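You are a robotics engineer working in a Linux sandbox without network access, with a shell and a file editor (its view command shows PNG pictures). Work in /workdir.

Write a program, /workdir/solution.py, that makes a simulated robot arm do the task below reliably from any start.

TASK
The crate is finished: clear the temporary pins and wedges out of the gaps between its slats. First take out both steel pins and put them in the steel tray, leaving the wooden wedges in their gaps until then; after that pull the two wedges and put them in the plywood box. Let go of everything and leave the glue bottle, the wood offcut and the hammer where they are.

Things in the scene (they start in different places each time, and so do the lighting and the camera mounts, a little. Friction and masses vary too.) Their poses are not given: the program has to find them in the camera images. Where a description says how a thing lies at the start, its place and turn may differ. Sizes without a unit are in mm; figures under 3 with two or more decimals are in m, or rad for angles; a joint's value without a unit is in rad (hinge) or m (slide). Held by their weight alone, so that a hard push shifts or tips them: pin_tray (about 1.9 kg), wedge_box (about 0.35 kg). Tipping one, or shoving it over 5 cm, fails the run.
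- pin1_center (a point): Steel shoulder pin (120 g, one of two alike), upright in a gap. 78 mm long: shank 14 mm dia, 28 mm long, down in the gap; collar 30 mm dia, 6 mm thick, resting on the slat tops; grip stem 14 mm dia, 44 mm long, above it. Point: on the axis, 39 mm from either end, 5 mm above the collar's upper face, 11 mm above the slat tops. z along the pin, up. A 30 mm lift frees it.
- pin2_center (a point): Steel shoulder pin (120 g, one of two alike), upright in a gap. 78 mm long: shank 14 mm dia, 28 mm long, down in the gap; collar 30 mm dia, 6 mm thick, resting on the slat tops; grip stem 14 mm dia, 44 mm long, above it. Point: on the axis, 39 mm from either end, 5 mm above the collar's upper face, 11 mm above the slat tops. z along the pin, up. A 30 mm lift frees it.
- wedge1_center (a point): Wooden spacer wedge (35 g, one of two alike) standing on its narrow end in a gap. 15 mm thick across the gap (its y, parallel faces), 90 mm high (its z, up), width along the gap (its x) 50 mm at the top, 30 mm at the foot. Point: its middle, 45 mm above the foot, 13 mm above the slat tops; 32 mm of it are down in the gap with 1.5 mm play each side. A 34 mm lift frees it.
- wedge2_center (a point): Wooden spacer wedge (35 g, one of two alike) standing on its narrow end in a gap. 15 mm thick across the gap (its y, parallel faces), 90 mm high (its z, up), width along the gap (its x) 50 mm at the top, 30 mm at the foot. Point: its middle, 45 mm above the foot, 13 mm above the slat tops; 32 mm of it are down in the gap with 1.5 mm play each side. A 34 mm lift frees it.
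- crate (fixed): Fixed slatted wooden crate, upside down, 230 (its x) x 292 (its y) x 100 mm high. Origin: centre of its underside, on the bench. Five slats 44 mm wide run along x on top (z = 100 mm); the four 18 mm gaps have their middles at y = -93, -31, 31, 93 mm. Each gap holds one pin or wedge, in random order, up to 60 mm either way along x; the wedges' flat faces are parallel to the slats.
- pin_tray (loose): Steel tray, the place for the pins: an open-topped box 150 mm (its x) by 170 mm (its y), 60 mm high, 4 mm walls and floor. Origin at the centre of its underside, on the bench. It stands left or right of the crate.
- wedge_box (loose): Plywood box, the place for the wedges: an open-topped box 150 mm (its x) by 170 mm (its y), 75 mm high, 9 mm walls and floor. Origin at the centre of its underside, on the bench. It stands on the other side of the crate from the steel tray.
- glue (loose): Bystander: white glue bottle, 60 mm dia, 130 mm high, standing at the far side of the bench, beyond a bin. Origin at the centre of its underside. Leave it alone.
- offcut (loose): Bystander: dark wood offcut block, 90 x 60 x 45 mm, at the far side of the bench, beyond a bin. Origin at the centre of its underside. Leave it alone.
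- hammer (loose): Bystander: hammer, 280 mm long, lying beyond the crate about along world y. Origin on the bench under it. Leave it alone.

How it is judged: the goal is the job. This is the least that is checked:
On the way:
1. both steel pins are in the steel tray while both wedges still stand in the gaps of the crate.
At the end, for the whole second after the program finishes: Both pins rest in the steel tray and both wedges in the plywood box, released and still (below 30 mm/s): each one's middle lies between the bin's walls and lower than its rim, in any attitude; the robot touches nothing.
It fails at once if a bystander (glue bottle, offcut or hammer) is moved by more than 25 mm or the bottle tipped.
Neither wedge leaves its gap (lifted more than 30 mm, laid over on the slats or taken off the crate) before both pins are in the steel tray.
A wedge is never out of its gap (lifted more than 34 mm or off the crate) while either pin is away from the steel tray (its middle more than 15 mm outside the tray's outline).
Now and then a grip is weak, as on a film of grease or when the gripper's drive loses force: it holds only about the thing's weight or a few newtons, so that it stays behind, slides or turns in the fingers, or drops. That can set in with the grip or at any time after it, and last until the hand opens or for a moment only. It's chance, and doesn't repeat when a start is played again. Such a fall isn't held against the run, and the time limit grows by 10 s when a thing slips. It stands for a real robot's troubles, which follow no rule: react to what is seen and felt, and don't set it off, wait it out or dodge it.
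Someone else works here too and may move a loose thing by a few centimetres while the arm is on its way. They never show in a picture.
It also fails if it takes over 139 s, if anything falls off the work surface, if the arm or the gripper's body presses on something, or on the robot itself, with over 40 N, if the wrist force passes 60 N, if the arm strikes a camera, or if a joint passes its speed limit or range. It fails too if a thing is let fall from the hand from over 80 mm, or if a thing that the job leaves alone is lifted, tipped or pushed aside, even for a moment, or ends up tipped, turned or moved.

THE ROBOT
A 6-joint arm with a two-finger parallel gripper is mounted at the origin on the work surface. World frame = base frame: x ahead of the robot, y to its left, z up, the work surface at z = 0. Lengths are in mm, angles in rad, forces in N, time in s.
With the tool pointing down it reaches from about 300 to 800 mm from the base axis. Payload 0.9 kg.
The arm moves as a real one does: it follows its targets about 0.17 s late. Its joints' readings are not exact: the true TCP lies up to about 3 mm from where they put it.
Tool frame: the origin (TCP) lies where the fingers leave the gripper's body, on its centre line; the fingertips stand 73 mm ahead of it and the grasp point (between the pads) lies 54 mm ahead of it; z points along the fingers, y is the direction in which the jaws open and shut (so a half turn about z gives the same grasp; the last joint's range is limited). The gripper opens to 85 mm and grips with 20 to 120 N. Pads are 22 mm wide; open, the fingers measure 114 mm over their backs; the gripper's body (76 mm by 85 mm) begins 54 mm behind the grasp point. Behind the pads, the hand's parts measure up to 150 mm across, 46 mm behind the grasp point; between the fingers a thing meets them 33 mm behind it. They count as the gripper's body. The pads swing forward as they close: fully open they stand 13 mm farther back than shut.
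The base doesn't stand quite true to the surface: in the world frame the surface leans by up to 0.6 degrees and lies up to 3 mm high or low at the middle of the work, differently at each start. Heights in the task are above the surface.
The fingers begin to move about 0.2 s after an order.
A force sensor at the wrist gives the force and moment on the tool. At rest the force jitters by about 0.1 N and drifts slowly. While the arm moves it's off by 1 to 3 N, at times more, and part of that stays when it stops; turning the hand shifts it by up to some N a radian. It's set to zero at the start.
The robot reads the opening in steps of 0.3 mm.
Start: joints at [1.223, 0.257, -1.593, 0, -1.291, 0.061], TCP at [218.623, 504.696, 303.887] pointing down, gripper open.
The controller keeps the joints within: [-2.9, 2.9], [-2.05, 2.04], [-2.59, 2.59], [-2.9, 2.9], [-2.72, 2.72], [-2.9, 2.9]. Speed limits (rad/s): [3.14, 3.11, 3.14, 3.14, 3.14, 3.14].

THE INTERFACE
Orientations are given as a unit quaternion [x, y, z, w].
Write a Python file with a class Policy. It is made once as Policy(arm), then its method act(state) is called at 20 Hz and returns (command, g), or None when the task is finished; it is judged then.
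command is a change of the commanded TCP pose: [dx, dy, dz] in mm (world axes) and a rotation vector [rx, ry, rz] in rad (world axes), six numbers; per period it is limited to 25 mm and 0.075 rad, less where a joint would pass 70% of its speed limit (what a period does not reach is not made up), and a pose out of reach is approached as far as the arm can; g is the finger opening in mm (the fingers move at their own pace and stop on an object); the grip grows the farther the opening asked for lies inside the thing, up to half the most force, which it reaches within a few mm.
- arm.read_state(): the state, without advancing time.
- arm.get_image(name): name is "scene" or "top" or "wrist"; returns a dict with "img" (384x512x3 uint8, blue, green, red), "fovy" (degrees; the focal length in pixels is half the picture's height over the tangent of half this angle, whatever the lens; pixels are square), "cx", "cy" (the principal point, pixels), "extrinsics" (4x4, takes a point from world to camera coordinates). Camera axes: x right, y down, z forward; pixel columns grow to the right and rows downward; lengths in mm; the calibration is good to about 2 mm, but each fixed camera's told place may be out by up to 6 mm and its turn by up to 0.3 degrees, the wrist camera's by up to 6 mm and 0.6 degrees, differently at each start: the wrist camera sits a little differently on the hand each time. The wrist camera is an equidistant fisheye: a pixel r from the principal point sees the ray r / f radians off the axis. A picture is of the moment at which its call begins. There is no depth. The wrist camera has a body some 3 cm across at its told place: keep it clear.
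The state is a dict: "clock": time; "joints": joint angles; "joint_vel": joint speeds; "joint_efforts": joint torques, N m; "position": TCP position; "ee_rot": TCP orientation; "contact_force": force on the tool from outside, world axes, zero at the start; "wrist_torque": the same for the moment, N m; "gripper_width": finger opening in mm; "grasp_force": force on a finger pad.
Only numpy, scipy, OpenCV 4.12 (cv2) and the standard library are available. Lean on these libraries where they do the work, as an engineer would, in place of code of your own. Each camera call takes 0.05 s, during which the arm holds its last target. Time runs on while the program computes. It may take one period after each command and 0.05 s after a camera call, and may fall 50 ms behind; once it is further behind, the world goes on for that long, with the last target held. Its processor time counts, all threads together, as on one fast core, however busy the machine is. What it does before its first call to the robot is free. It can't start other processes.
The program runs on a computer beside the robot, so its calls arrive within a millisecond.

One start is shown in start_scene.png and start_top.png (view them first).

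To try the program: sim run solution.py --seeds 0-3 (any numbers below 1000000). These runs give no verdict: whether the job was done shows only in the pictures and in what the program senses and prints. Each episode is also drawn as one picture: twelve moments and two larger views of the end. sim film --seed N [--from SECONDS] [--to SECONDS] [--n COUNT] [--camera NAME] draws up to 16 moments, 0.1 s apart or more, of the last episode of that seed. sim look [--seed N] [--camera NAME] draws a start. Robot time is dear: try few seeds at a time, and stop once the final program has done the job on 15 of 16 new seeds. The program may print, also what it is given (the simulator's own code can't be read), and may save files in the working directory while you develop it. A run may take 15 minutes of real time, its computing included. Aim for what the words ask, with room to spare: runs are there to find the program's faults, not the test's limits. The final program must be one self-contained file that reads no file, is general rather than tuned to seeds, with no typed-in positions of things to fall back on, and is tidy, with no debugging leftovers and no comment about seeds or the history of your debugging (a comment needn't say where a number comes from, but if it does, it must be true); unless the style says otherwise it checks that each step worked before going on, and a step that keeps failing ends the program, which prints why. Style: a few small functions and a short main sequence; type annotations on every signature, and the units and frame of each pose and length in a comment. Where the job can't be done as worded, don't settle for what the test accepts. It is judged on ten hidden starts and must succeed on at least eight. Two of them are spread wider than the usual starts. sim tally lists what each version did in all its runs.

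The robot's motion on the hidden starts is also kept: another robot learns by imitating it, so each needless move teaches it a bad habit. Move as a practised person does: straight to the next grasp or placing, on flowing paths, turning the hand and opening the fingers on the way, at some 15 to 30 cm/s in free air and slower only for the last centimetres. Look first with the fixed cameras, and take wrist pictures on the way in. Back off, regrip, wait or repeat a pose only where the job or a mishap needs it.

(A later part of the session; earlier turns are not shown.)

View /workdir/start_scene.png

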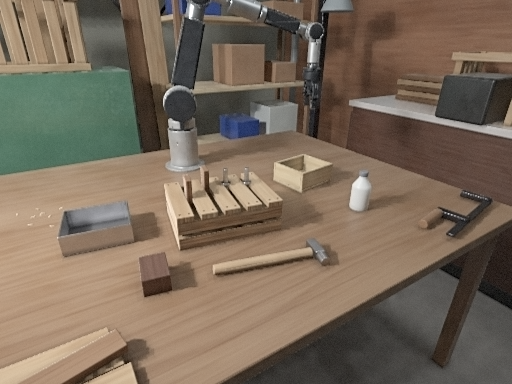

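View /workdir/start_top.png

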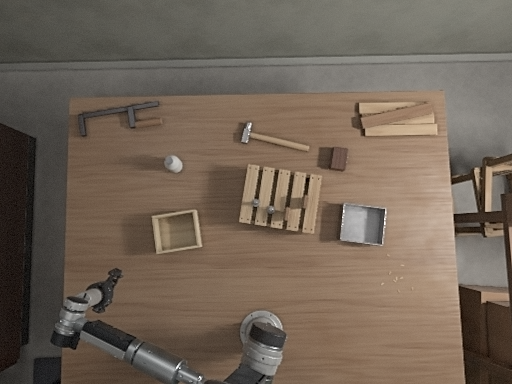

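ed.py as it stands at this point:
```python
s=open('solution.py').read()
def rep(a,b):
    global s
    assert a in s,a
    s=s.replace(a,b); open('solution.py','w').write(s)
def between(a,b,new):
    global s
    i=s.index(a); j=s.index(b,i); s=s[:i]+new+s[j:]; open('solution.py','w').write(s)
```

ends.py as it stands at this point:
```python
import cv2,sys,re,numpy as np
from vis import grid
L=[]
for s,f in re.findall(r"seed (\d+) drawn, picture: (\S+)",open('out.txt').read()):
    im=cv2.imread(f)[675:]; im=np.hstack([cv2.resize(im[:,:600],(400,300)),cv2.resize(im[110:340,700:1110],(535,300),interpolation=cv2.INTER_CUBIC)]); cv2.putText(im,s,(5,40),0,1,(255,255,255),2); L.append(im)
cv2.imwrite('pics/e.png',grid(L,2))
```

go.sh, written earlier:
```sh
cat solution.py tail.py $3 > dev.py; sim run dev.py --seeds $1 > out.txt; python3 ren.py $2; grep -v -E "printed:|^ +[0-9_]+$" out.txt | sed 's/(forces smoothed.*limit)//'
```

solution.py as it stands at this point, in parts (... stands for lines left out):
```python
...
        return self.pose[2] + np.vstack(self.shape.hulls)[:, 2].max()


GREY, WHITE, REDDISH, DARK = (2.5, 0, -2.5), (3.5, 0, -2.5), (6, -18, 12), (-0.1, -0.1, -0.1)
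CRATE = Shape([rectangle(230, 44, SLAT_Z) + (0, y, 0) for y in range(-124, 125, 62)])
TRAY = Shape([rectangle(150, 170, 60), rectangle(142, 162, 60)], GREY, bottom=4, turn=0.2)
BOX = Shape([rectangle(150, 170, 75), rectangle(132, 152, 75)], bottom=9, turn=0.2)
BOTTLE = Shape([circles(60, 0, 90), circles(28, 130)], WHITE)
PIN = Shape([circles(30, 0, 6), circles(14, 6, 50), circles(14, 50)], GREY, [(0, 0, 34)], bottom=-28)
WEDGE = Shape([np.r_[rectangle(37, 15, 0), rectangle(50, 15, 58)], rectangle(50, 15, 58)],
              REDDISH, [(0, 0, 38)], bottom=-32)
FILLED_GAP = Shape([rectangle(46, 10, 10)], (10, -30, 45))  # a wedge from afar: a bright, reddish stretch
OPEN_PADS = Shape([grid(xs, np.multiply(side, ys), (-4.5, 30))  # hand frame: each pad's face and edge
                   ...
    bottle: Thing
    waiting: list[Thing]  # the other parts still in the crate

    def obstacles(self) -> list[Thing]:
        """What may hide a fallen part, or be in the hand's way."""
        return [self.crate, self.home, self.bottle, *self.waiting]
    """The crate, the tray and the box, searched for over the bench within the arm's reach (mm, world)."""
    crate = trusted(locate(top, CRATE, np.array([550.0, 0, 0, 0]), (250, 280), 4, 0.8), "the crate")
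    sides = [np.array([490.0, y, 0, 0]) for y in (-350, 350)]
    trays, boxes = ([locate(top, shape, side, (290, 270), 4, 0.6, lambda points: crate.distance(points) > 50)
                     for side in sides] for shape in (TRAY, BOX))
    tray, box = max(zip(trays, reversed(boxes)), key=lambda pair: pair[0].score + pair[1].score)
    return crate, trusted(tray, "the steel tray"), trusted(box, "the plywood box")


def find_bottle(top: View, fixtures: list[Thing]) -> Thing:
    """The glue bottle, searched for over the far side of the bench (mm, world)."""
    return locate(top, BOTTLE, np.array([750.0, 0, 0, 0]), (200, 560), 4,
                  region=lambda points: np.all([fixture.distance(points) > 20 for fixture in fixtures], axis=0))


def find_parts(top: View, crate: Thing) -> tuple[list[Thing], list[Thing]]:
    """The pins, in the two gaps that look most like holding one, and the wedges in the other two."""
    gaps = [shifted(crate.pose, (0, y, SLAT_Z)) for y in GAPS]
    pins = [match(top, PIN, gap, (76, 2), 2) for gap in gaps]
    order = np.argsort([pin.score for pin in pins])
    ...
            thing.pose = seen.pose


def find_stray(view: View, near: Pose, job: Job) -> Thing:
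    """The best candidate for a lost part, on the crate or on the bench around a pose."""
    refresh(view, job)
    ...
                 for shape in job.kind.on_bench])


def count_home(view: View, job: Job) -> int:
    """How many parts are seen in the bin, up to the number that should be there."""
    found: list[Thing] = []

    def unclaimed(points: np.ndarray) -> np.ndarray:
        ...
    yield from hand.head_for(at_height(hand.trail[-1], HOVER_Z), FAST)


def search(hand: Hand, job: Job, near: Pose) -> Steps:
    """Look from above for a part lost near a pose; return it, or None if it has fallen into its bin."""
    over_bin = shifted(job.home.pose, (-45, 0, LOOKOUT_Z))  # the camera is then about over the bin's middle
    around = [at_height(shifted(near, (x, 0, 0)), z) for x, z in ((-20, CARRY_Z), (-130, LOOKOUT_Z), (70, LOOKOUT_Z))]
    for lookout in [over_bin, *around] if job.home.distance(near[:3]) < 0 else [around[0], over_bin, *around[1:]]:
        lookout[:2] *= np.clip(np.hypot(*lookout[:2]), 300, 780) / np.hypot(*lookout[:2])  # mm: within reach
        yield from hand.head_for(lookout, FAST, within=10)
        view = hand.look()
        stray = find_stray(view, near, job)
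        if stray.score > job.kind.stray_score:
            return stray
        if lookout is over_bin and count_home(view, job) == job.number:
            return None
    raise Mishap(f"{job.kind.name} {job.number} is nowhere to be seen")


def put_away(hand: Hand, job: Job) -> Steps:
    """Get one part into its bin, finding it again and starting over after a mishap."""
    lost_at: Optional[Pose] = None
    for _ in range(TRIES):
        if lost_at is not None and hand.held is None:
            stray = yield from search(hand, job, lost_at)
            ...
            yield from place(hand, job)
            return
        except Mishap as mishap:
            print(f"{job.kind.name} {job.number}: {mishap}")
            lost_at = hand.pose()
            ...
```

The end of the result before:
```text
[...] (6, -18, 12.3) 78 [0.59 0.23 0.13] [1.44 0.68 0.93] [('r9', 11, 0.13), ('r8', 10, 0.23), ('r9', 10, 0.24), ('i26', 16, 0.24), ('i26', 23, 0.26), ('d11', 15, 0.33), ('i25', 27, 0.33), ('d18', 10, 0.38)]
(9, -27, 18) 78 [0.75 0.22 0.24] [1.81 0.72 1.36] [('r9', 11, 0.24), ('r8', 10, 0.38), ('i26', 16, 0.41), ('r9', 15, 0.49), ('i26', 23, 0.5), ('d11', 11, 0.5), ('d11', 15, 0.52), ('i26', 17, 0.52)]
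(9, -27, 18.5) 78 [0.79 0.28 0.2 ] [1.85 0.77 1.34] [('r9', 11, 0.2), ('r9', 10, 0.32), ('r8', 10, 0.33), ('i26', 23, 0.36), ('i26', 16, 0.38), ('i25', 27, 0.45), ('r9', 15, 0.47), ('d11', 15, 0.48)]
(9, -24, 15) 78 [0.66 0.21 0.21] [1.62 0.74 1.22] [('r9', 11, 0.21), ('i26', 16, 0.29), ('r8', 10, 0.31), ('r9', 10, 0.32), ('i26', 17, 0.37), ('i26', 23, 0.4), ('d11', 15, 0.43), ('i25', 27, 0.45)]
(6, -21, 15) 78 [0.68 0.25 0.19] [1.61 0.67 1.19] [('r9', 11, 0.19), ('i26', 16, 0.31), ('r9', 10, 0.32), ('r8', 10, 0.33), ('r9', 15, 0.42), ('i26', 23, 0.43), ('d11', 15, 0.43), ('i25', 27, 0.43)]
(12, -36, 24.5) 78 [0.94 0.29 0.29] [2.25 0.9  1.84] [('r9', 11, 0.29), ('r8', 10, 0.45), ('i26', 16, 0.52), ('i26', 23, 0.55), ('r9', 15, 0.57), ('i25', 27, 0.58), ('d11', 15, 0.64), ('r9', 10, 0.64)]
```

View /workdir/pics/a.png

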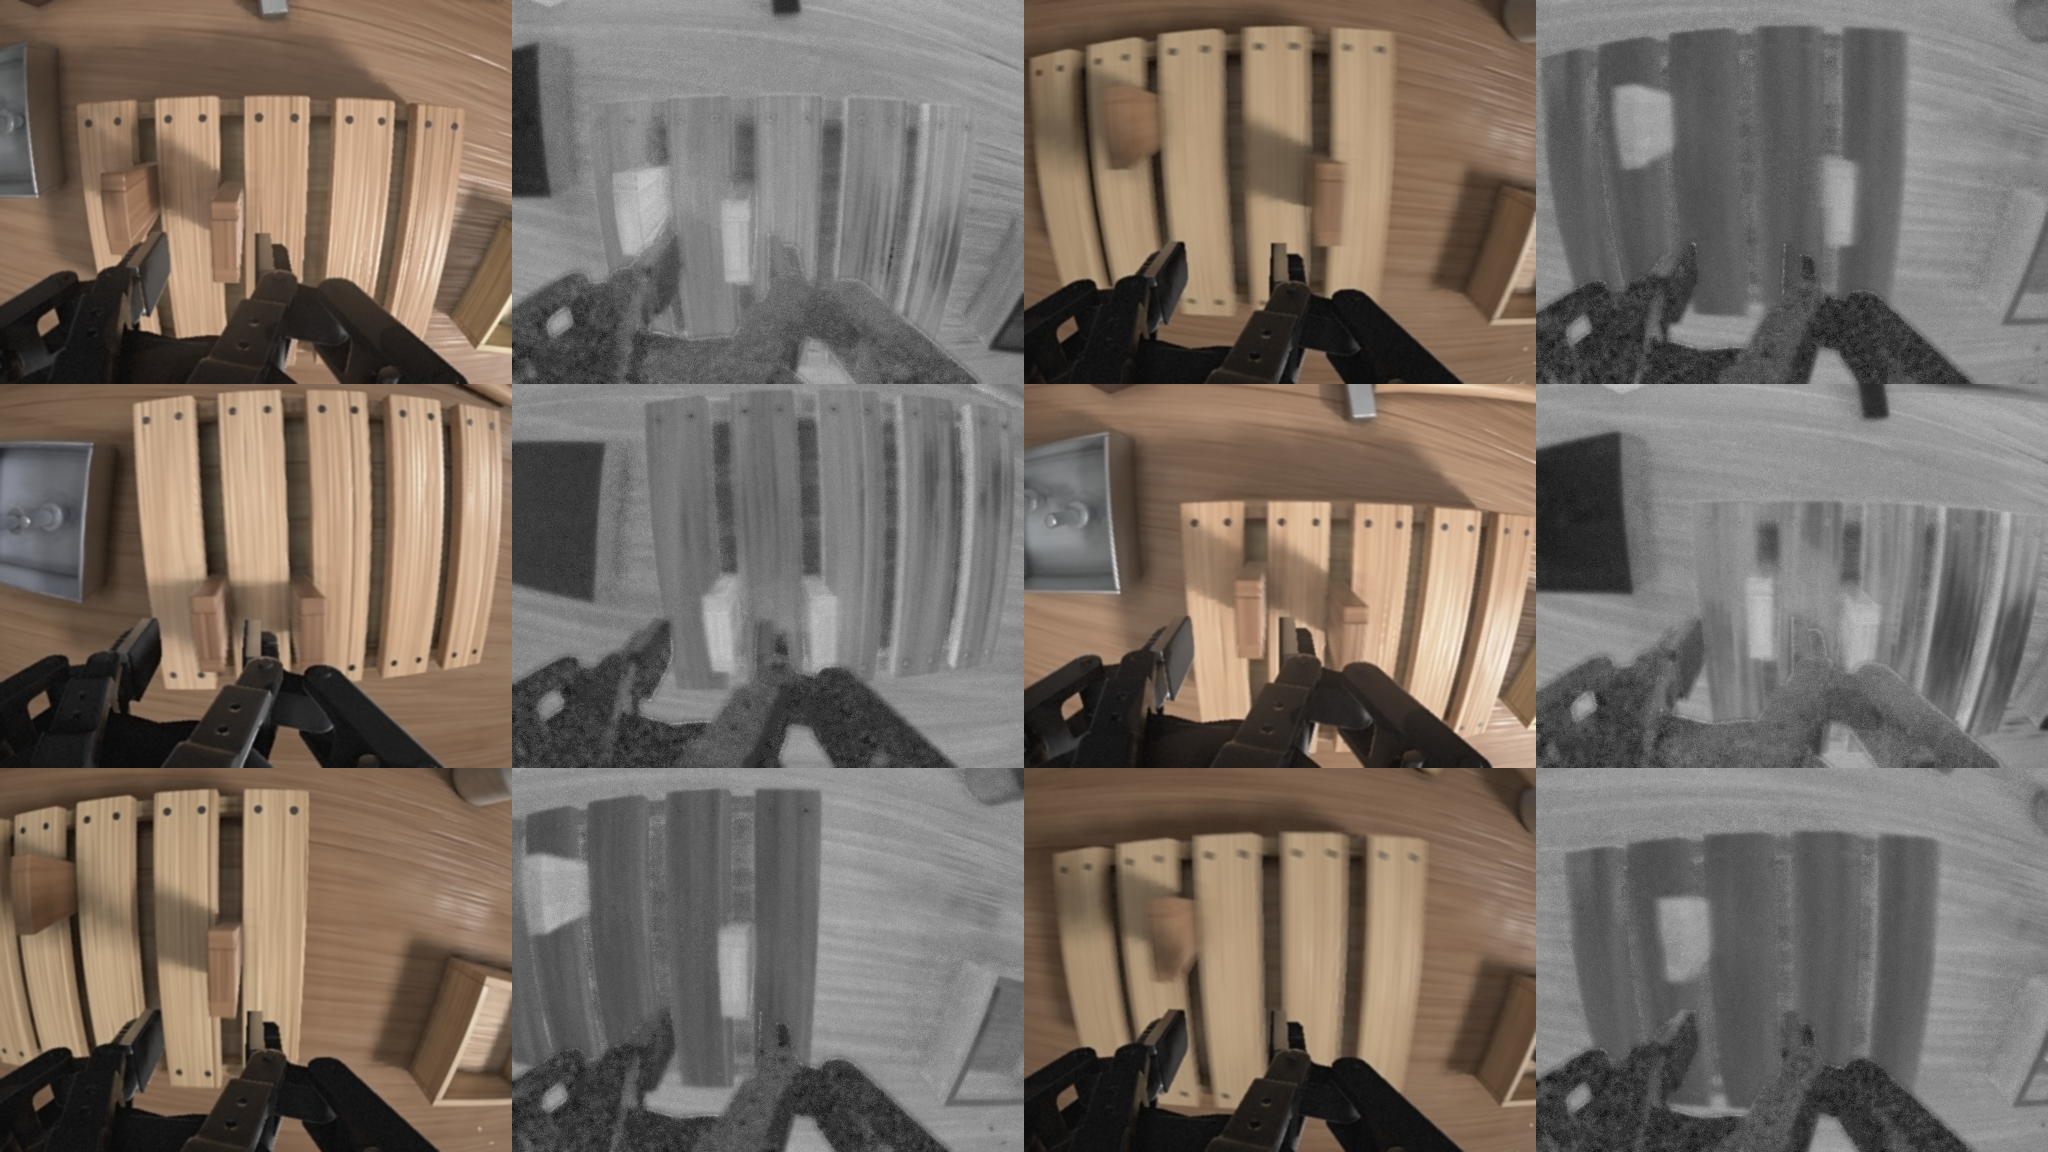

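```bash
cd /workdir; python3 - <<'E'
from ed import *
rep("              REDDISH, [(0, 0, 38)], bottom=-32)","              np.multiply(REDDISH, 1.3), [(0, 0, 38)], bottom=-32)  # an empty gap has much the same outline")
between("def find_bottle","\n\ndef find_parts",'''def find_bottle(top: View, fixtures: list[Thing]) -> Thing:
    """The glue bottle, searched for on both far sides of the bench (mm, world)."""
    return best([locate(top, BOTTLE, np.array([750.0, y, 0, 0]), (200, 220), 4, region=outside(fixtures, 20))
                 for y in (-350, 350)])
''')
rep("lambda points: crate.distance(points) > 50","outside([crate], 50)")
rep("\n\nGREY, WHITE",'''

def outside(things: list[Thing], margin: float) -> Region:
    """What lies more than margin (mm) outside the footprints of all the things."""
    return lambda points: np.all([thing.distance(points) > margin for thing in things], axis=0)


GREY, WHITE''')
between("def find_stray","\n\ndef count_home",'''def find_stray(view: View, near: Pose, job: Job) -> Optional[Thing]:
    """A lost part: on the crate, on the bench around a pose, or else, if only faintly, where it was before."""
    slats, bench = view.clear_of(job.waiting), view.clear_of(job.obstacles())
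    stray = best([locate(view, shape, at_height(job.crate.pose, SLAT_Z), (120, 150), 2, shape.turn, slats)
                  for shape in (job.kind.upright, *job.kind.on_crate)] +
                 [locate(view, shape, at_height(near, 0), (220, 220), 2.5, shape.turn, bench)
                  for shape in job.kind.on_bench])
    if stray.score > job.kind.stray_score:
        return stray
    stayed = locate(view, job.kind.upright, job.part.pose, (10, 4), 1.5, region=slats)
    return stayed if job.part.shape is job.kind.upright and stayed.score > 0.35 else None
''')
between("def search","\n\ndef put_away",'''def search(hand: Hand, job: Job, near: Pose) -> Steps:
    """Look from above for a part lost near a pose; return it, or None if it has fallen into its bin."""
    lost_over_bin = job.home.distance(near[:3]) < 0
    over_bin = shifted(job.home.pose, (-45, 0, LOOKOUT_Z))  # the camera is then about over the bin's middle
    around = [at_height(shifted(near, (x, 0, 0)), z) for x, z in ((-20, CARRY_Z), (-130, LOOKOUT_Z), (70, LOOKOUT_Z))]
    for lookout in [over_bin, *around[1:]] if lost_over_bin else [around[0], over_bin, *around[1:]]:
        lookout[:2] *= np.clip(np.hypot(*lookout[:2]), 300, 780) / np.hypot(*lookout[:2])  # mm: within reach
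        yield from hand.head_for(lookout, FAST, within=10)
        view = hand.look()
        refresh(view, job)
        view.ignore(job.crate)
        view.ignore(job.home)
        stray = find_stray(view, near, job)
        if stray or (lookout is over_bin and count_home(view, job) == job.number):
            return stray
    if not lost_over_bin:
        raise Mishap(f"{job} is nowhere to be seen")
    print(f"{job} fell over its bin and is nowhere around it: taken to be inside")
    return None
''')
rep("{job.kind.name} {job.number}","{job}")
rep('''    def obstacles(self)''','''    def __str__(self) -> str:
        return f"{self.kind.name} {self.number}"

    def obstacles(self)''')
E
cat solution.py; awk 'length>120' solution.py; wc -l solution.py; sh go.sh 27-30 i inj.py; python3 ends.py
```

View /workdir/pics/e.png

```text
"""Clear the steel pins, then the wooden wedges, out of a crate and into their bins.

The top camera gives the layout; the wrist camera refines each pose on the way in. Everything is
found the same way, by matching the outline and tint of its model against a picture.

Units are mm, rad, N and s. A Pose is [x, y, z, yaw about z] in the world frame. The hand always
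points down: its pose is the grasp point's, with x along tool x and z up.
"""
from collections import deque
from dataclasses import dataclass, replace
from typing import Any, Callable, Generator, Optional, Sequence

import cv2
import numpy as np
from numpy.typing import ArrayLike
from scipy.spatial.transform import Rotation

cv2.setNumThreads(1)

Pose = np.ndarray
Region = Callable[[np.ndarray], np.ndarray]  # world points (mm) -> which of them belong to it
Command = tuple[np.ndarray, float]  # TCP step (mm and rad, world axes), finger opening (mm)
Steps = Generator[Command, None, Any]

PERIOD = 0.05  # s
FAST, SLOW, CREEP = 280.0, 130.0, 36.0  # mm/s: in free air, near things, when about to touch
TURN_RATE = 1.2  # rad/s
TOUCH, KNOCK = 4.0, 30.0  # N at the wrist
FIRM = 25.0  # N on a pad
EMPTY = 5.0  # mm: fingers closer than this hold nothing
GRASP_AHEAD = 54.0  # mm from the TCP to the grasp point, along tool z
SLAT_Z = 100.0  # mm, world height of the slat tops
HOVER_Z, CARRY_Z, LOOKOUT_Z = 210.0, 245.0, 290.0  # mm, world heights of the hand: empty, laden, searching
LOWEST_IN_BIN = 62.0  # mm, world height of the hand at which its wide parts still clear the crate and the bins
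GAPS = (-93.0, -31.0, 31.0, 93.0)  # mm, crate y
SLOT = 30.0  # mm, bin y: the two parts go this far to either side of the bin's middle
MIN_SCORE = 0.3  # a poorer match is no sighting
TRIES = 5  # per part


class Mishap(Exception):
    """A step did not work."""


# ---------------------------------------------------------------- geometry and models

def to_world(frame: Pose, points: ArrayLike) -> np.ndarray:
    """Points (mm) given in a frame, in world coordinates."""
    return Rotation.from_rotvec([0, 0, frame[3]]).apply(points) + frame[:3]


def to_frame(frame: Pose, points: ArrayLike) -> np.ndarray:
    """World points (mm) in a frame's coordinates."""
    return Rotation.from_rotvec([0, 0, -frame[3]]).apply(points - frame[:3])


def shifted(frame: Pose, offset: ArrayLike) -> Pose:
    """A frame moved by an offset (mm) along its own axes."""
    return np.r_[to_world(frame, offset), frame[3]]


def at_height(pose: Pose, z: float) -> Pose:
    """The same pose at world height z (mm)."""
    return np.r_[pose[:2], z, pose[3]]


def grid(xs: ArrayLike, ys: ArrayLike, zs: ArrayLike) -> np.ndarray:
    """All combinations of the given coordinates (mm), as points."""
    return np.stack(np.meshgrid(xs, ys, zs), axis=-1).reshape(-1, 3).astype(float)


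def rectangle(dx: float, dy: float, z: float) -> np.ndarray:
    """Corners (mm) of a level rectangle centred on the z axis."""
    return grid((-dx / 2, dx / 2), (-dy / 2, dy / 2), z)


def circles(diameter: float, *zs: float) -> np.ndarray:
    """Points (mm) on level circles centred on the z axis."""
    rim = diameter / 2 * np.exp(2j * np.pi * np.arange(16) / 16)
    return np.array([(point.real, point.imag, z) for point in rim for z in zs])


def toppled(hulls: list[np.ndarray], axes: str, degrees: ArrayLike) -> list[np.ndarray]:
    """Hulls (mm) turned about the named axes and set down on z = 0."""
    turned = [Rotation.from_euler(axes, degrees, degrees=True).apply(hull) for hull in hulls]
    return [hull - (0, 0, np.vstack(turned)[:, 2].min()) for hull in turned]


@dataclass(frozen=True, eq=False)
class Shape:
    """A thing in one attitude. Lengths are mm in its own frame, z = 0 being the surface it is on."""
    hulls: list[np.ndarray]  # convex pieces; later ones hide earlier ones
    tint: Sequence[float] = (0, 0, 0)  # weights on log blue, green, red that make it stand out
    grasps: Sequence[Sequence[float]] = ()  # grasp points, best first; the jaws shut along y
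    opening: float = 40.0  # between the fingers as they come and go
    bottom: float = 0.0  # z of a part's lowest point, or of a bin's floor
    turn: float = 0.0  # rad by which it may be turned from the pose expected


@dataclass(eq=False)
class Thing:
    """A shape where it was last seen, and how well it matched."""
    shape: Shape
    pose: Pose
    score: float

    def distance(self, points: np.ndarray) -> np.ndarray:
        """How far (mm) world points lie outside its footprint; negative inside."""
        half = np.abs(np.vstack(self.shape.hulls)[:, :2]).max(axis=0)
        return (np.abs(to_frame(self.pose, points)[..., :2]) - half).max(axis=-1)

    def top(self) -> float:
        """World height (mm) of its highest point."""
        return self.pose[2] + np.vstack(self.shape.hulls)[:, 2].max()


def outside(things: list[Thing], margin: float) -> Region:
    """What lies more than margin (mm) outside the footprints of all the things."""
    return lambda points: np.all([thing.distance(points) > margin for thing in things], axis=0)


GREY, WHITE, REDDISH, DARK = (2.5, 0, -2.5), (3.5, 0, -2.5), (6, -18, 12), (-0.1, -0.1, -0.1)
CRATE = Shape([rectangle(230, 44, SLAT_Z) + (0, y, 0) for y in range(-124, 125, 62)])
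TRAY = Shape([rectangle(150, 170, 60), rectangle(142, 162, 60)], GREY, bottom=4, turn=0.2)
BOX = Shape([rectangle(150, 170, 75), rectangle(132, 152, 75)], bottom=9, turn=0.2)
BOTTLE = Shape([circles(60, 0, 90), circles(28, 130)], WHITE)
PIN = Shape([circles(30, 0, 6), circles(14, 6, 50), circles(14, 50)], GREY, [(0, 0, 34)], bottom=-28)
WEDGE = Shape([np.r_[rectangle(37, 15, 0), rectangle(50, 15, 58)], rectangle(50, 15, 58)],
              np.multiply(REDDISH, 1.3), [(0, 0, 38)], bottom=-32)  # an empty gap has much the same outline
FILLED_GAP = Shape([rectangle(46, 10, 10)], (10, -30, 45))  # a wedge from afar: a bright, reddish stretch
OPEN_PADS = Shape([grid(xs, np.multiply(side, ys), (-4.5, 30))  # hand frame: each pad's face and edge
                   for side in (-1, 1) for xs, ys in (((-10, 10), 42.7), (10, (42.7, 50.2)))], DARK)
WHOLE_PIN = [circles(9, -39, -31), circles(14, -31, -11), circles(14, -5, 39), circles(30, -11, -5)]
WHOLE_WEDGE = np.r_[rectangle(30, 15, -45), rectangle(50, 15, 45)]
LYING_PIN = Shape(toppled(WHOLE_PIN, "y", 100), GREY, [*grid((16, 21, 26, 32), 0, 20), (-26, 0, 22)], 34, turn=np.pi)
FLAT_WEDGE = Shape(toppled([WHOLE_WEDGE], "xz", (90, 90)), REDDISH, grid((0, 15, -15, 30, -30), 0, 19), 66, turn=np.pi)
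EDGE_WEDGE = Shape(toppled([WHOLE_WEDGE, WHOLE_WEDGE[::2]], "y", 83.7), REDDISH, grid((8, 32, -20), 0, 36), turn=np.pi)
SUNK_WEDGE = Shape([np.r_[grid((-38, 48), (-7.5, 7.5), 0), grid(42, (-7.5, 7.5), 18)]],  # fallen over in a gap
                   REDDISH, [(28, 0, 20)], bottom=-32, turn=np.pi)


@dataclass(frozen=True)
class Kind:
    """A kind of part, and how to look for one that has gone astray."""
    name: str
    upright: Shape
    on_crate: list[Shape]  # its other attitudes on the slats
    on_bench: list[Shape]  # its attitudes on the bench, or fallen over in a bin
    stray_score: float  # least match outside its bin
    home_score: float  # least match inside its bin


PINS = Kind("pin", PIN, [LYING_PIN], [LYING_PIN], 0.42, 0.2)
WEDGES = Kind("wedge", WEDGE, [FLAT_WEDGE, SUNK_WEDGE], [FLAT_WEDGE, EDGE_WEDGE], 0.58, 0.5)


@dataclass
class Job:
    """One part to be put away, and what is around it."""
    kind: Kind
    part: Thing
    home: Thing  # its bin
    number: int  # how many parts the bin holds once this one is in
    crate: Thing
    bottle: Thing
    waiting: list[Thing]  # the other parts still in the crate

    def __str__(self) -> str:
        return f"{self.kind.name} {self.number}"

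    def obstacles(self) -> list[Thing]:
        """What may hide a fallen part, or be in the hand's way."""
        return [self.crate, self.home, self.bottle, *self.waiting]


# ---------------------------------------------------------------- seeing

class View:
    """One picture; correction (mm, camera axes) is added to the camera's told place."""

    def __init__(self, shot: dict, fisheye: bool = False, correction: ArrayLike = 0.0) -> None:
        self.image = cv2.GaussianBlur(shot["img"], (0, 0), 0.8) if fisheye else shot["img"]
        self.fisheye = fisheye
        self.focal = len(self.image) / 2 / np.tan(np.radians(shot["fovy"]) / 2)  # pixels
        self.centre = np.array([shot["cx"], shot["cy"]])  # pixels
        extrinsics = np.asarray(shot["extrinsics"])
        self.axes = extrinsics[:3, :3]  # world to camera
        self.eye = self.axes.T @ (correction - extrinsics[:3, 3])  # mm, world
        self.weight = np.ones(self.image.shape[:2], np.float32)  # of the edges at each pixel

    def project(self, points: np.ndarray) -> np.ndarray:
        """Pixels (column, row) of world points (mm)."""
        rays = (points - self.eye) @ self.axes.T
        side = np.hypot(rays[:, 0], rays[:, 1]) + 1e-9
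        scale = np.arctan2(side, rays[:, 2]) / side if self.fisheye else 1 / rays[:, 2]
        return self.centre + self.focal * rays[:, :2] * scale[:, None]

    def at_level(self, points: np.ndarray, z: float) -> np.ndarray:
        """Where the lines of sight through world points (mm) pass world height z (mm)."""
        rays = points - self.eye
        return self.eye + rays * (z - self.eye[2]) / rays[:, 2:]

    def ignore(self, fixture: Thing) -> None:
        """Disregard the edges of the crate's slats or of a bin's rim."""
        for hull in fixture.shape.hulls:
            corners = to_world(fixture.pose, hull[[0, 1, 3, 2]])
            sides = [self.project(np.linspace(a, b, 12)) for a, b in zip(corners, np.roll(corners, 1, axis=0))]
            cv2.polylines(self.weight, np.rint(sides).astype(np.int32), False, 0, thickness=7)

    def clear_of(self, things: list[Thing]) -> Region:
        """What the wrist camera sees ahead of the fingers, and not in line with any of the things."""
        def region(points: np.ndarray) -> np.ndarray:
            column, row = self.project(points).T
            clear = [thing.distance(self.at_level(points, z)) > 8  # mm
                     for thing in things for z in np.linspace(thing.pose[2], thing.top(), 5)]
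            return np.all([column > 20, column < 492, row > 20, row < 220, *clear], axis=0)
        return region

    def features(self, cells: np.ndarray, tint: Sequence[float]) -> np.ndarray:
        """At a level raster of world points (mm): cosine and sine of twice the edge direction, and tint."""
        pixels = np.float32(self.project(cells.reshape(-1, 3)).reshape(*cells.shape[:2], 2))
        plan = cv2.remap(self.image, pixels, None, cv2.INTER_LINEAR, borderMode=cv2.BORDER_REPLICATE)
        plan = np.log(plan + np.float32(60))
        gx, gy = cv2.Sobel(plan, -1, 1, 0), cv2.Sobel(plan, -1, 0, 1)
        xx, yy, xy = (np.einsum("ijk,ijk->ij", a, b) for a, b in ((gx, gx), (gy, gy), (gx, gy)))
        weight = cv2.remap(self.weight, pixels, None, cv2.INTER_LINEAR) / (xx + yy + 0.25)  # faint edges count less
        return np.dstack([(yy - xx) * weight, -2 * xy * weight, plan @ np.float32(tint)])


def raster(frame: Pose, half: np.ndarray, cell: float) -> np.ndarray:
    """World points (mm), cell mm apart, reaching half cells along a frame's x (columns) and y (rows)."""
    xs, ys = (cell * np.arange(-n, n + 1) for n in half)
    return to_world(frame, grid(xs, ys, 0)).reshape(len(ys), len(xs), 3)


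def template(outlines: list[np.ndarray], radius: int) -> np.ndarray:
    """Feature weights that reward edges along the outlines (in cells) and more tint inside than around."""
    image = np.zeros((2 * radius + 1, 2 * radius + 1, 3), np.float32)
    for points in outlines:
        hull = cv2.convexHull(np.rint((points + radius) * 16).astype(np.int32))[:, 0]
        cv2.fillConvexPoly(image, hull, (0, 0, 1), shift=4)
        for a, b in zip(hull, np.roll(hull, 1, axis=0)):
            angle = 2 * np.arctan2(b[1] - a[1], b[0] - a[0])
            cv2.line(image, a, b, (np.cos(angle), np.sin(angle), 1), shift=4)
    inside = image[..., 2].copy()
    around = cv2.dilate(inside, np.ones((9, 9))) - inside
    image /= np.hypot(image[..., 0], image[..., 1]).sum()
    image[..., 2] = inside / inside.sum() - around / around.sum()
    return image


def best(things: list[Thing]) -> Thing:
    """The best of several matches."""
    return max(things, key=lambda thing: thing.score)


def match(view: View, shape: Shape, guess: Pose, span: ArrayLike, cell: float,
          turns: ArrayLike = (0,), lifts: ArrayLike = (0,), region: Optional[Region] = None) -> Thing:
    """Best fit within span (mm along the guess's x and y), to cell mm, over turns (rad) and lifts (mm)."""
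    plane = shifted(guess, (0, 0, np.vstack(shape.hulls)[:, 2].mean()))
    eye = to_frame(plane, view.eye)
    trials = [np.array([0, 0, lift, turn]) for lift in lifts for turn in turns]
    rays = [[to_world(guess - plane + trial, hull) - eye for hull in shape.hulls] for trial in trials]
    outlines = [[(eye[:2] - r[:, :2] * eye[2] / r[:, 2:]) / cell for r in bundle] for bundle in rays]
    radius = int(max(np.abs(np.vstack(outline)).max() for outline in outlines)) + 6
    half = np.ceil(np.divide(span, cell)).astype(int)
    features = view.features(raster(plane, half + radius, cell), shape.tint)
    places = raster(plane, half, cell)
    mask = np.uint8(region(places.reshape(-1, 3)).reshape(places.shape[:2])) if region else None
    fits = []
    for trial, outline in zip(trials, outlines):
        _, score, _, peak = cv2.minMaxLoc(cv2.matchTemplate(features, template(outline, radius), cv2.TM_CCORR), mask)
        fits.append(Thing(shape, shifted(guess, np.r_[(peak - half) * cell, 0]) + trial, score))
    return best(fits)


def locate(view: View, shape: Shape, guess: Pose, span: ArrayLike, cell: float,
           turn: float = 0.0, region: Optional[Region] = None) -> Thing:
    """Match within span (mm) and turn (rad) of the guess, first to cell mm and then more finely."""
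    pitch = 2.5 * cell / np.abs(np.vstack(shape.hulls)[:, :2]).max()  # rad
    count = np.ceil(turn / pitch)
    rough = match(view, shape, guess, span, cell, pitch * np.arange(-count, count + 1), region=region)
    turns = pitch * np.linspace(-0.5, 0.5, 5) if turn else (0,)
    return match(view, shape, rough.pose, (3 * cell, 3 * cell), cell / 2, turns, region=region)


def trusted(thing: Thing, name: str) -> Thing:
    """The thing, provided that it matched well enough."""
    if thing.score < MIN_SCORE:
        raise Mishap(f"cannot see {name}")
    return thing


def update(thing: Thing, name: str, view: View, span: ArrayLike, cell: float) -> None:
    """Renew a thing's pose from a picture; span and cell are in mm, as for match."""
    thing.pose = trusted(locate(view, thing.shape, thing.pose, span, cell, thing.shape.turn), name).pose


def find_fixtures(top: View) -> tuple[Thing, Thing, Thing]:
< truncated lines 300-378 >
...    return np.r_[self.state["position"] + GRASP_AHEAD * axes[:, 2], np.arctan2(axes[1, 0], axes[0, 0])]

    def look(self) -> View:
        """Take a wrist picture."""
        return View(self.arm.get_image("wrist"), True, self.correction)

    def calibrate(self) -> None:
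        """Find how the wrist camera sits on the hand from where it sees the fully open pads."""
        view = self.look()
        pads = match(view, OPEN_PADS, self.pose(), (9, 9), 1, lifts=np.arange(-6, 7, 2))
        pads = match(view, OPEN_PADS, pads.pose, (2, 2), 0.4, lifts=np.arange(-1.5, 2, 0.5))
        self.correction = view.axes @ (self.pose() - trusted(pads, "the finger pads").pose)[:3]

    def step(self, goal: Pose, speed: float) -> Command:
        """One period's command, with the lead point running towards a goal at speed (mm/s)."""
        way = goal - self.trail[-1]
        duration = max(np.linalg.norm(way[:3]) / speed, abs(way[3]) / TURN_RATE, PERIOD)
        self.trail.append(self.trail[-1] + way * PERIOD / duration)
        change = np.average(self.trail, axis=0, weights=np.hanning(11)[1:-1]) - self.target
        change /= max(1, np.linalg.norm(change[:3]) / 20, abs(change[3]) / 0.07)  # mm, rad: what a period allows
        self.target = self.target + change
        return np.r_[change[:3], 0, 0, change[3]], self.opening

    def check(self) -> None:
        """Raise if the held part is gone or the hand has run into something."""
        if self.held is not None and self.state["gripper_width"] < EMPTY:
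            self.held = None
            raise Mishap("it slipped out of the fingers")
        if np.linalg.norm(self.state["contact_force"]) > KNOCK:
            self.halt()
            raise Mishap("the hand ran into something")

    def halt(self) -> None:
        """Stop 2 mm above the measured pose, which takes the load off."""
        self.trail.extend([shifted(self.pose(), (0, 0, 2))] * len(self.trail))

    def wait(self, seconds: float) -> Steps:
        """Let the motion under way run out."""
        for _ in range(round(seconds / PERIOD)):
            yield self.step(self.trail[-1], SLOW)

    def head_for(self, goal: Pose, speed: float, within: float = np.inf, until_touch: bool = False) -> Steps:
        """Lead to a goal at speed (mm/s); go on once the hand is within so many mm, or has touched down."""
        free = self.state["contact_force"][2]
        patience = 2.0  # s for the hand to catch up with the lead point
        while not (led := np.allclose(self.trail[-1], goal)) or np.linalg.norm((self.pose() - goal)[:3]) > within:
            if until_touch and self.state["contact_force"][2] - free > TOUCH:
                return self.halt()
            self.check()
            patience -= PERIOD * led
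            if patience < 0:
                raise Mishap("the hand did not get to its goal")
            yield self.step(goal, speed)

    def back_off(self) -> Steps:
        """Rise clear of everything after a mishap, and start afresh from the measured pose."""
        if self.held is None:
            self.opening = max(self.opening, 30)  # mm
        goal = at_height(self.trail[-1], CARRY_Z)
        while not np.allclose(self.target, goal):
            yield self.step(goal, FAST)
        yield from self.wait(0.25)
        if np.linalg.norm((self.pose() - goal)[:3]) > 5:  # mm: the arm has dropped steps it could not make
            self.target = self.pose()

    def grip(self) -> Steps:
        """Shut the fingers; if they find a part but hold it feebly, take hold again."""
        wide = self.opening
        for _ in range(3):
            self.opening = 0.0
            for _ in range(14):
                yield from self.wait(PERIOD)
                if self.state["gripper_width"] < EMPTY:
                    raise Mishap("the fingers shut on nothing")
                if self.state["grasp_force"] > FIRM:
                    return
            self.opening = wide
            yield from self.wait(0.4)
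        raise Mishap("the grip stays weak")

    def release(self) -> Steps:
        """Open the fingers just clear of the held part."""
        width = self.state["gripper_width"]  # mm
        self.opening, self.held = width + 18, None
        for _ in range(20):
            yield from self.wait(PERIOD)
            if self.state["gripper_width"] > width + 4:
                return
        raise Mishap("the fingers did not open")


# ---------------------------------------------------------------- the job

def grasp_pose(part: Thing, yaw: float) -> Pose:
    """The hand at a part's first grasp, in the half turn nearest to a world yaw (rad)."""
    return shifted(part.pose, part.shape.grasps[0]) - (0, 0, 0, np.pi * np.round((part.pose[3] - yaw) / np.pi))


def room(part: Thing, grasp: ArrayLike, obstacles: list[Thing]) -> float:
    """The least distance (mm) from the obstacles to the hand at a grasp point (mm, the part's frame)."""
    jaw = part.shape.opening / 2
    sections = ((11, jaw + 8, -10), (14, jaw + 28, 25), (20, 75, 46), (38, 43, 54))  # mm, hand frame: +-x, +-y, z
    hand = np.vstack([grid(np.linspace(-x, x, 7), np.linspace(-y, y, 13), z) for x, y, z in sections])
    points = to_world(shifted(part.pose, grasp), hand)
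    return min(np.maximum(other.distance(points), points[:, 2] - other.top()).min() for other in obstacles)


def choose_grasp(view: View, job: Job) -> None:
    """Settle on the first of a fallen part's grasps that leaves the hand 6 mm of room, or else the roomiest."""
    refresh(view, job)
    shape = job.part.shape
    rooms = [min(room(job.part, grasp, job.obstacles()), 6) for grasp in shape.grasps]
    if max(rooms) < 0:
        raise Mishap("it lies where the hand has no room")
    job.part.shape = replace(shape, grasps=[shape.grasps[np.argmax(rooms)]], turn=0.1)


def pick(hand: Hand, job: Job) -> Steps:
    """Come down on the part, correcting from two wrist pictures on the way, grip it and draw it straight up."""
    part = job.part
    fallen = part.shape is not job.kind.upright
    hand.opening = part.shape.opening
    above = at_height(grasp_pose(part, np.arctan2(part.pose[1], part.pose[0])), HOVER_Z)  # camera away from the base
    short, within = (30, 10) if fallen else (12, 55)  # mm; stopping short keeps the fingers from hiding the part
    yield from hand.head_for(shifted(above, (-short, 0, 0)), FAST, within)
    view = hand.look()
    update(part, "it", view, (70, 24), 1.5)
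    if fallen:
        choose_grasp(view, job)
        yield from hand.head_for(at_height(grasp_pose(part, above[3]), HOVER_Z - 15), SLOW)
    yield from hand.head_for(shifted(grasp_pose(part, above[3]), (0, 0, 25)), SLOW)
    update(part, "it", hand.look(), (60, 8), 1)
    grasp = grasp_pose(part, above[3])
    if fallen:  # feel for the surface, then leave the pads room to swing forward
        yield from hand.head_for(shifted(grasp, (0, 0, -5)), CREEP, within=3, until_touch=True)
        yield from hand.head_for(at_height(grasp, hand.pose()[2] + 3), CREEP)
    else:
        yield from hand.head_for(grasp, SLOW, within=8)
    yield from hand.grip()
    hand.held = to_frame(hand.trail[-1], to_world(part.pose, (0, 0, part.shape.bottom)))
    yield from hand.head_for(shifted(grasp, (0, 0, 30)), SLOW)
    yield from hand.head_for(at_height(grasp, CARRY_Z), FAST)


def place(hand: Hand, job: Job) -> Steps:
    """Set the held part down in its bin, the first one on the far side, and follow the bin if it is moved."""
    home = job.home
    side = np.sign(home.pose[1] - job.crate.pose[1]) * (1 if job.number == 1 else -1)
    spot = (-hand.held[0], side * SLOT, max(home.shape.bottom + 5 - hand.held[2], LOWEST_IN_BIN))  # mm, bin frame
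    yield from hand.head_for(at_height(shifted(home.pose, spot), CARRY_Z), FAST, within=70)
    update(home, "its bin", hand.look(), (70, 70), 3)
    yield from hand.head_for(shifted(home.pose, spot) + (0, 0, 40, 0), FAST)
    yield from hand.head_for(shifted(home.pose, spot) + (0, 0, 30, 0), CREEP)  # the part may hang lower after a slip
    update(home, "its bin", hand.look(), (45, 45), 3)
    yield from hand.head_for(shifted(home.pose, spot), CREEP, within=5, until_touch=True)
    yield from hand.release()
    yield from hand.head_for(at_height(hand.trail[-1], HOVER_Z), FAST)


def search(hand: Hand, job: Job, near: Pose) -> Steps:
    """Look from above for a part lost near a pose; return it, or None if it has fallen into its bin."""
    lost_over_bin = job.home.distance(near[:3]) < 0
    over_bin = shifted(job.home.pose, (-45, 0, LOOKOUT_Z))  # the camera is then about over the bin's middle
    around = [at_height(shifted(near, (x, 0, 0)), z) for x, z in ((-20, CARRY_Z), (-130, LOOKOUT_Z), (70, LOOKOUT_Z))]
    for lookout in [over_bin, *around[1:]] if lost_over_bin else [around[0], over_bin, *around[1:]]:
        lookout[:2] *= np.clip(np.hypot(*lookout[:2]), 300, 780) / np.hypot(*lookout[:2])  # mm: within reach
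        yield from hand.head_for(lookout, FAST, within=10)
        view = hand.look()
        refresh(view, job)
        view.ignore(job.crate)
        view.ignore(job.home)
        stray = find_stray(view, near, job)
        if stray or (lookout is over_bin and count_home(view, job) == job.number):
            return stray
    if not lost_over_bin:
        raise Mishap(f"{job} is nowhere to be seen")
    print(f"{job} fell over its bin and is nowhere around it: taken to be inside")
    return None


def put_away(hand: Hand, job: Job) -> Steps:
    """Get one part into its bin, finding it again and starting over after a mishap."""
    lost_at: Optional[Pose] = None
    for _ in range(TRIES):
        if lost_at is not None and hand.held is None:
            stray = yield from search(hand, job, lost_at)
            if stray is None:
                return
            job.part = stray
        try:
            if hand.held is None:
                yield from pick(hand, job)
            yield from place(hand, job)
            return
        except Mishap as mishap:
            print(f"{job}: {mishap}")
            lost_at = hand.pose()
            yield from hand.back_off()
    raise Mishap(f"{job} is not in its bin after {TRIES} tries")


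def clear_crate(hand: Hand) -> Steps:
    """Both pins, then both wedges; of each pair, first the one nearer its bin."""
    top = View(hand.arm.get_image("top"))
    hand.calibrate()
    crate, tray, box = find_fixtures(top)
    pins, wedges = find_parts(top, crate)
    bottle = find_bottle(top, [crate, tray, box])
    for kind, parts, home in ((PINS, pins, tray), (WEDGES, wedges, box)):
        parts.sort(key=lambda part: abs(to_frame(part.pose, home.pose[:3])[1]))
        for number in (1, 2):
            part = parts.pop(0)
            yield from put_away(hand, Job(kind, part, home, number, crate, bottle, pins + wedges))
    yield from hand.wait(0.5)


class Policy:
    """Runs clear_crate, one command per period."""

    def __init__(self, arm: Any) -> None:
        self.hand = Hand(arm)
        self.steps = clear_crate(self.hand)

    def act(self, state: dict) -> Optional[Command]:
        self.hand.state = state
        try:
            return next(self.steps, None)
        except Mishap as mishap:
            print(f"Stopped: {mishap}")
            return None
607 solution.py
seed 27: ran (48.56 s, 4.96 s of it while the program computed)
  peaks : {'wrist_N': 30.48, 'joint_speed': 0.42}; upsets: ['pin_tray was moved 32 mm at 6.0 s']
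    pin 1: it slipped out of the fingers
      found 10.7 (['LYING_PIN'], array([ 577.52, -285.47,    0.  ,   -2.2 ]), 0.93, array([16.,  0., 20.]))
    done pin 1 20.7
    pin 2: it slipped out of the fingers
      found 27.0 (['LYING_PIN'], array([ 512.67, -131.6 ,    0.  ,   -0.42]), 1.06, array([16.,  0., 20.]))
    pin 2: the hand ran into something
      found 33.1 (['LYING_PIN'], array([ 511.65, -131.21,    0.  ,   -0.4 ]), 1.09, array([16.,  0., 20.]))
    pin 2: the hand ran into something
      found 39.1 (['LYING_PIN'], array([ 512.13, -132.  ,    0.  ,   -0.38]), 1.06, array([16.,  0., 20.]))
    pin 2: the hand ran into something
      found 45.1 (['LYING_PIN'], array([ 512.2 , -131.82,    0.  ,   -0.37]), 1.05, array([16.,  0., 20.]))
    pin 2: it lies where the hand has no room
    Stopped: pin 2 is not in its bin after 5 tries
seed 28: ran (67.74 s, 4.09 s of it while the program computed)
  peaks : {'wrist_N': 36.5, 'joint_speed': 0.49}
    pin 1: it slipped out of the fingers
      found 7.8 (['LYING_PIN'], array([ 419.54, -257.81,    0.  ,   -1.68]), 0.65, array([16.,  0., 20.]))
    done pin 1 19.1
    pin 2: it slipped out of the fingers
      found 25.6 (['PIN'], array([621.83,  66.9 , 100.  ,  -0.26]), 0.68, (0, 0, 34))
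    done pin 2 33.1
    wedge 1: it slipped out of the fingers
      found 39.1 (['FLAT_WEDGE'], array([584.91, 295.11,   0.  ,  -1.08]), 1.12, array([ 0.,  0., 19.]))
    done wedge 1 49.7
    wedge 2: it slipped out of the fingers
      found 56.0 (['FLAT_WEDGE'], array([534.44, 112.07, 100.  ,   1.35]), 1.16, array([ 0.,  0., 19.]))
    done wedge 2 65.8
seed 29: ran (81.74 s, 8.24 s of it while the program computed)
  peaks : {'wrist_N': 42.66, 'joint_speed': 0.45}
    pin 1: it slipped out of the fingers
      found 7.6 (['LYING_PIN'], array([ 511.86, -271.01,    0.  ,    1.29]), 0.81, array([16.,  0., 20.]))
    done pin 1 18.8
    pin 2: it slipped out of the fingers
      found 24.9 (['LYING_PIN'], array([ 382.14, -263.53,    0.  ,    2.34]), 0.77, array([16.,  0., 20.]))
    done pin 2 34.7
    wedge 1: it slipped out of the fingers
      found 41.3 (['FLAT_WEDGE'], array([543.55, 323.27,   0.  ,   1.59]), 0.87, array([ 0.,  0., 19.]))
    done wedge 1 52.6
    wedge 2: it slipped out of the fingers
      found 65.3 (['WEDGE'], array([461.03,  35.64, 100.  ,  -0.12]), 0.69, (0, 0, 38))
    wedge 2: the fingers shut on nothing
      found 70.0 (['SUNK_WEDGE'], array([461.73,  32.44, 100.  ,  -3.3 ]), 0.81, (28, 0, 20))
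    done wedge 2 79.8
seed 30: ran (68.57 s, 5.27 s of it while the program computed)
  peaks : {'wrist_N': 9.58, 'joint_speed': 0.39}
    pin 1: it slipped out of the fingers
      found 7.5 (['LYING_PIN'], array([509.06,  74.75, 100.  ,   1.79]), 0.56, array([16.,  0., 20.]))
    done pin 1 16.7
    pin 2: it slipped out of the fingers
      found 22.9 (['LYING_PIN'], array([491.91, -37.56, 100.  ,  -1.62]), 0.48, array([16.,  0., 20.]))
    done pin 2 32.5
    wedge 1: it slipped out of the fingers
      found 40.7 (['FLAT_WEDGE'], array([ 394.67, -266.13,    0.  ,   -0.05]), 0.9, array([ 0.,  0., 19.]))
    done wedge 1 51.1
    wedge 2: it slipped out of the fingers
      found 57.6 (['FLAT_WEDGE'], array([ 432.35, -136.89,  100.  ,   -2.25]), 0.83, array([ 0.,  0., 19.]))
    done wedge 2 66.7
seed 27 drawn, picture: /workdir/pics/film_98_27.png
seed 28 drawn, picture: /workdir/pics/film_98_28.png
seed 29 drawn, picture: /workdir/pics/film_98_29.png
seed 30 drawn, picture: /workdir/pics/film_98_30.png
4 run
```

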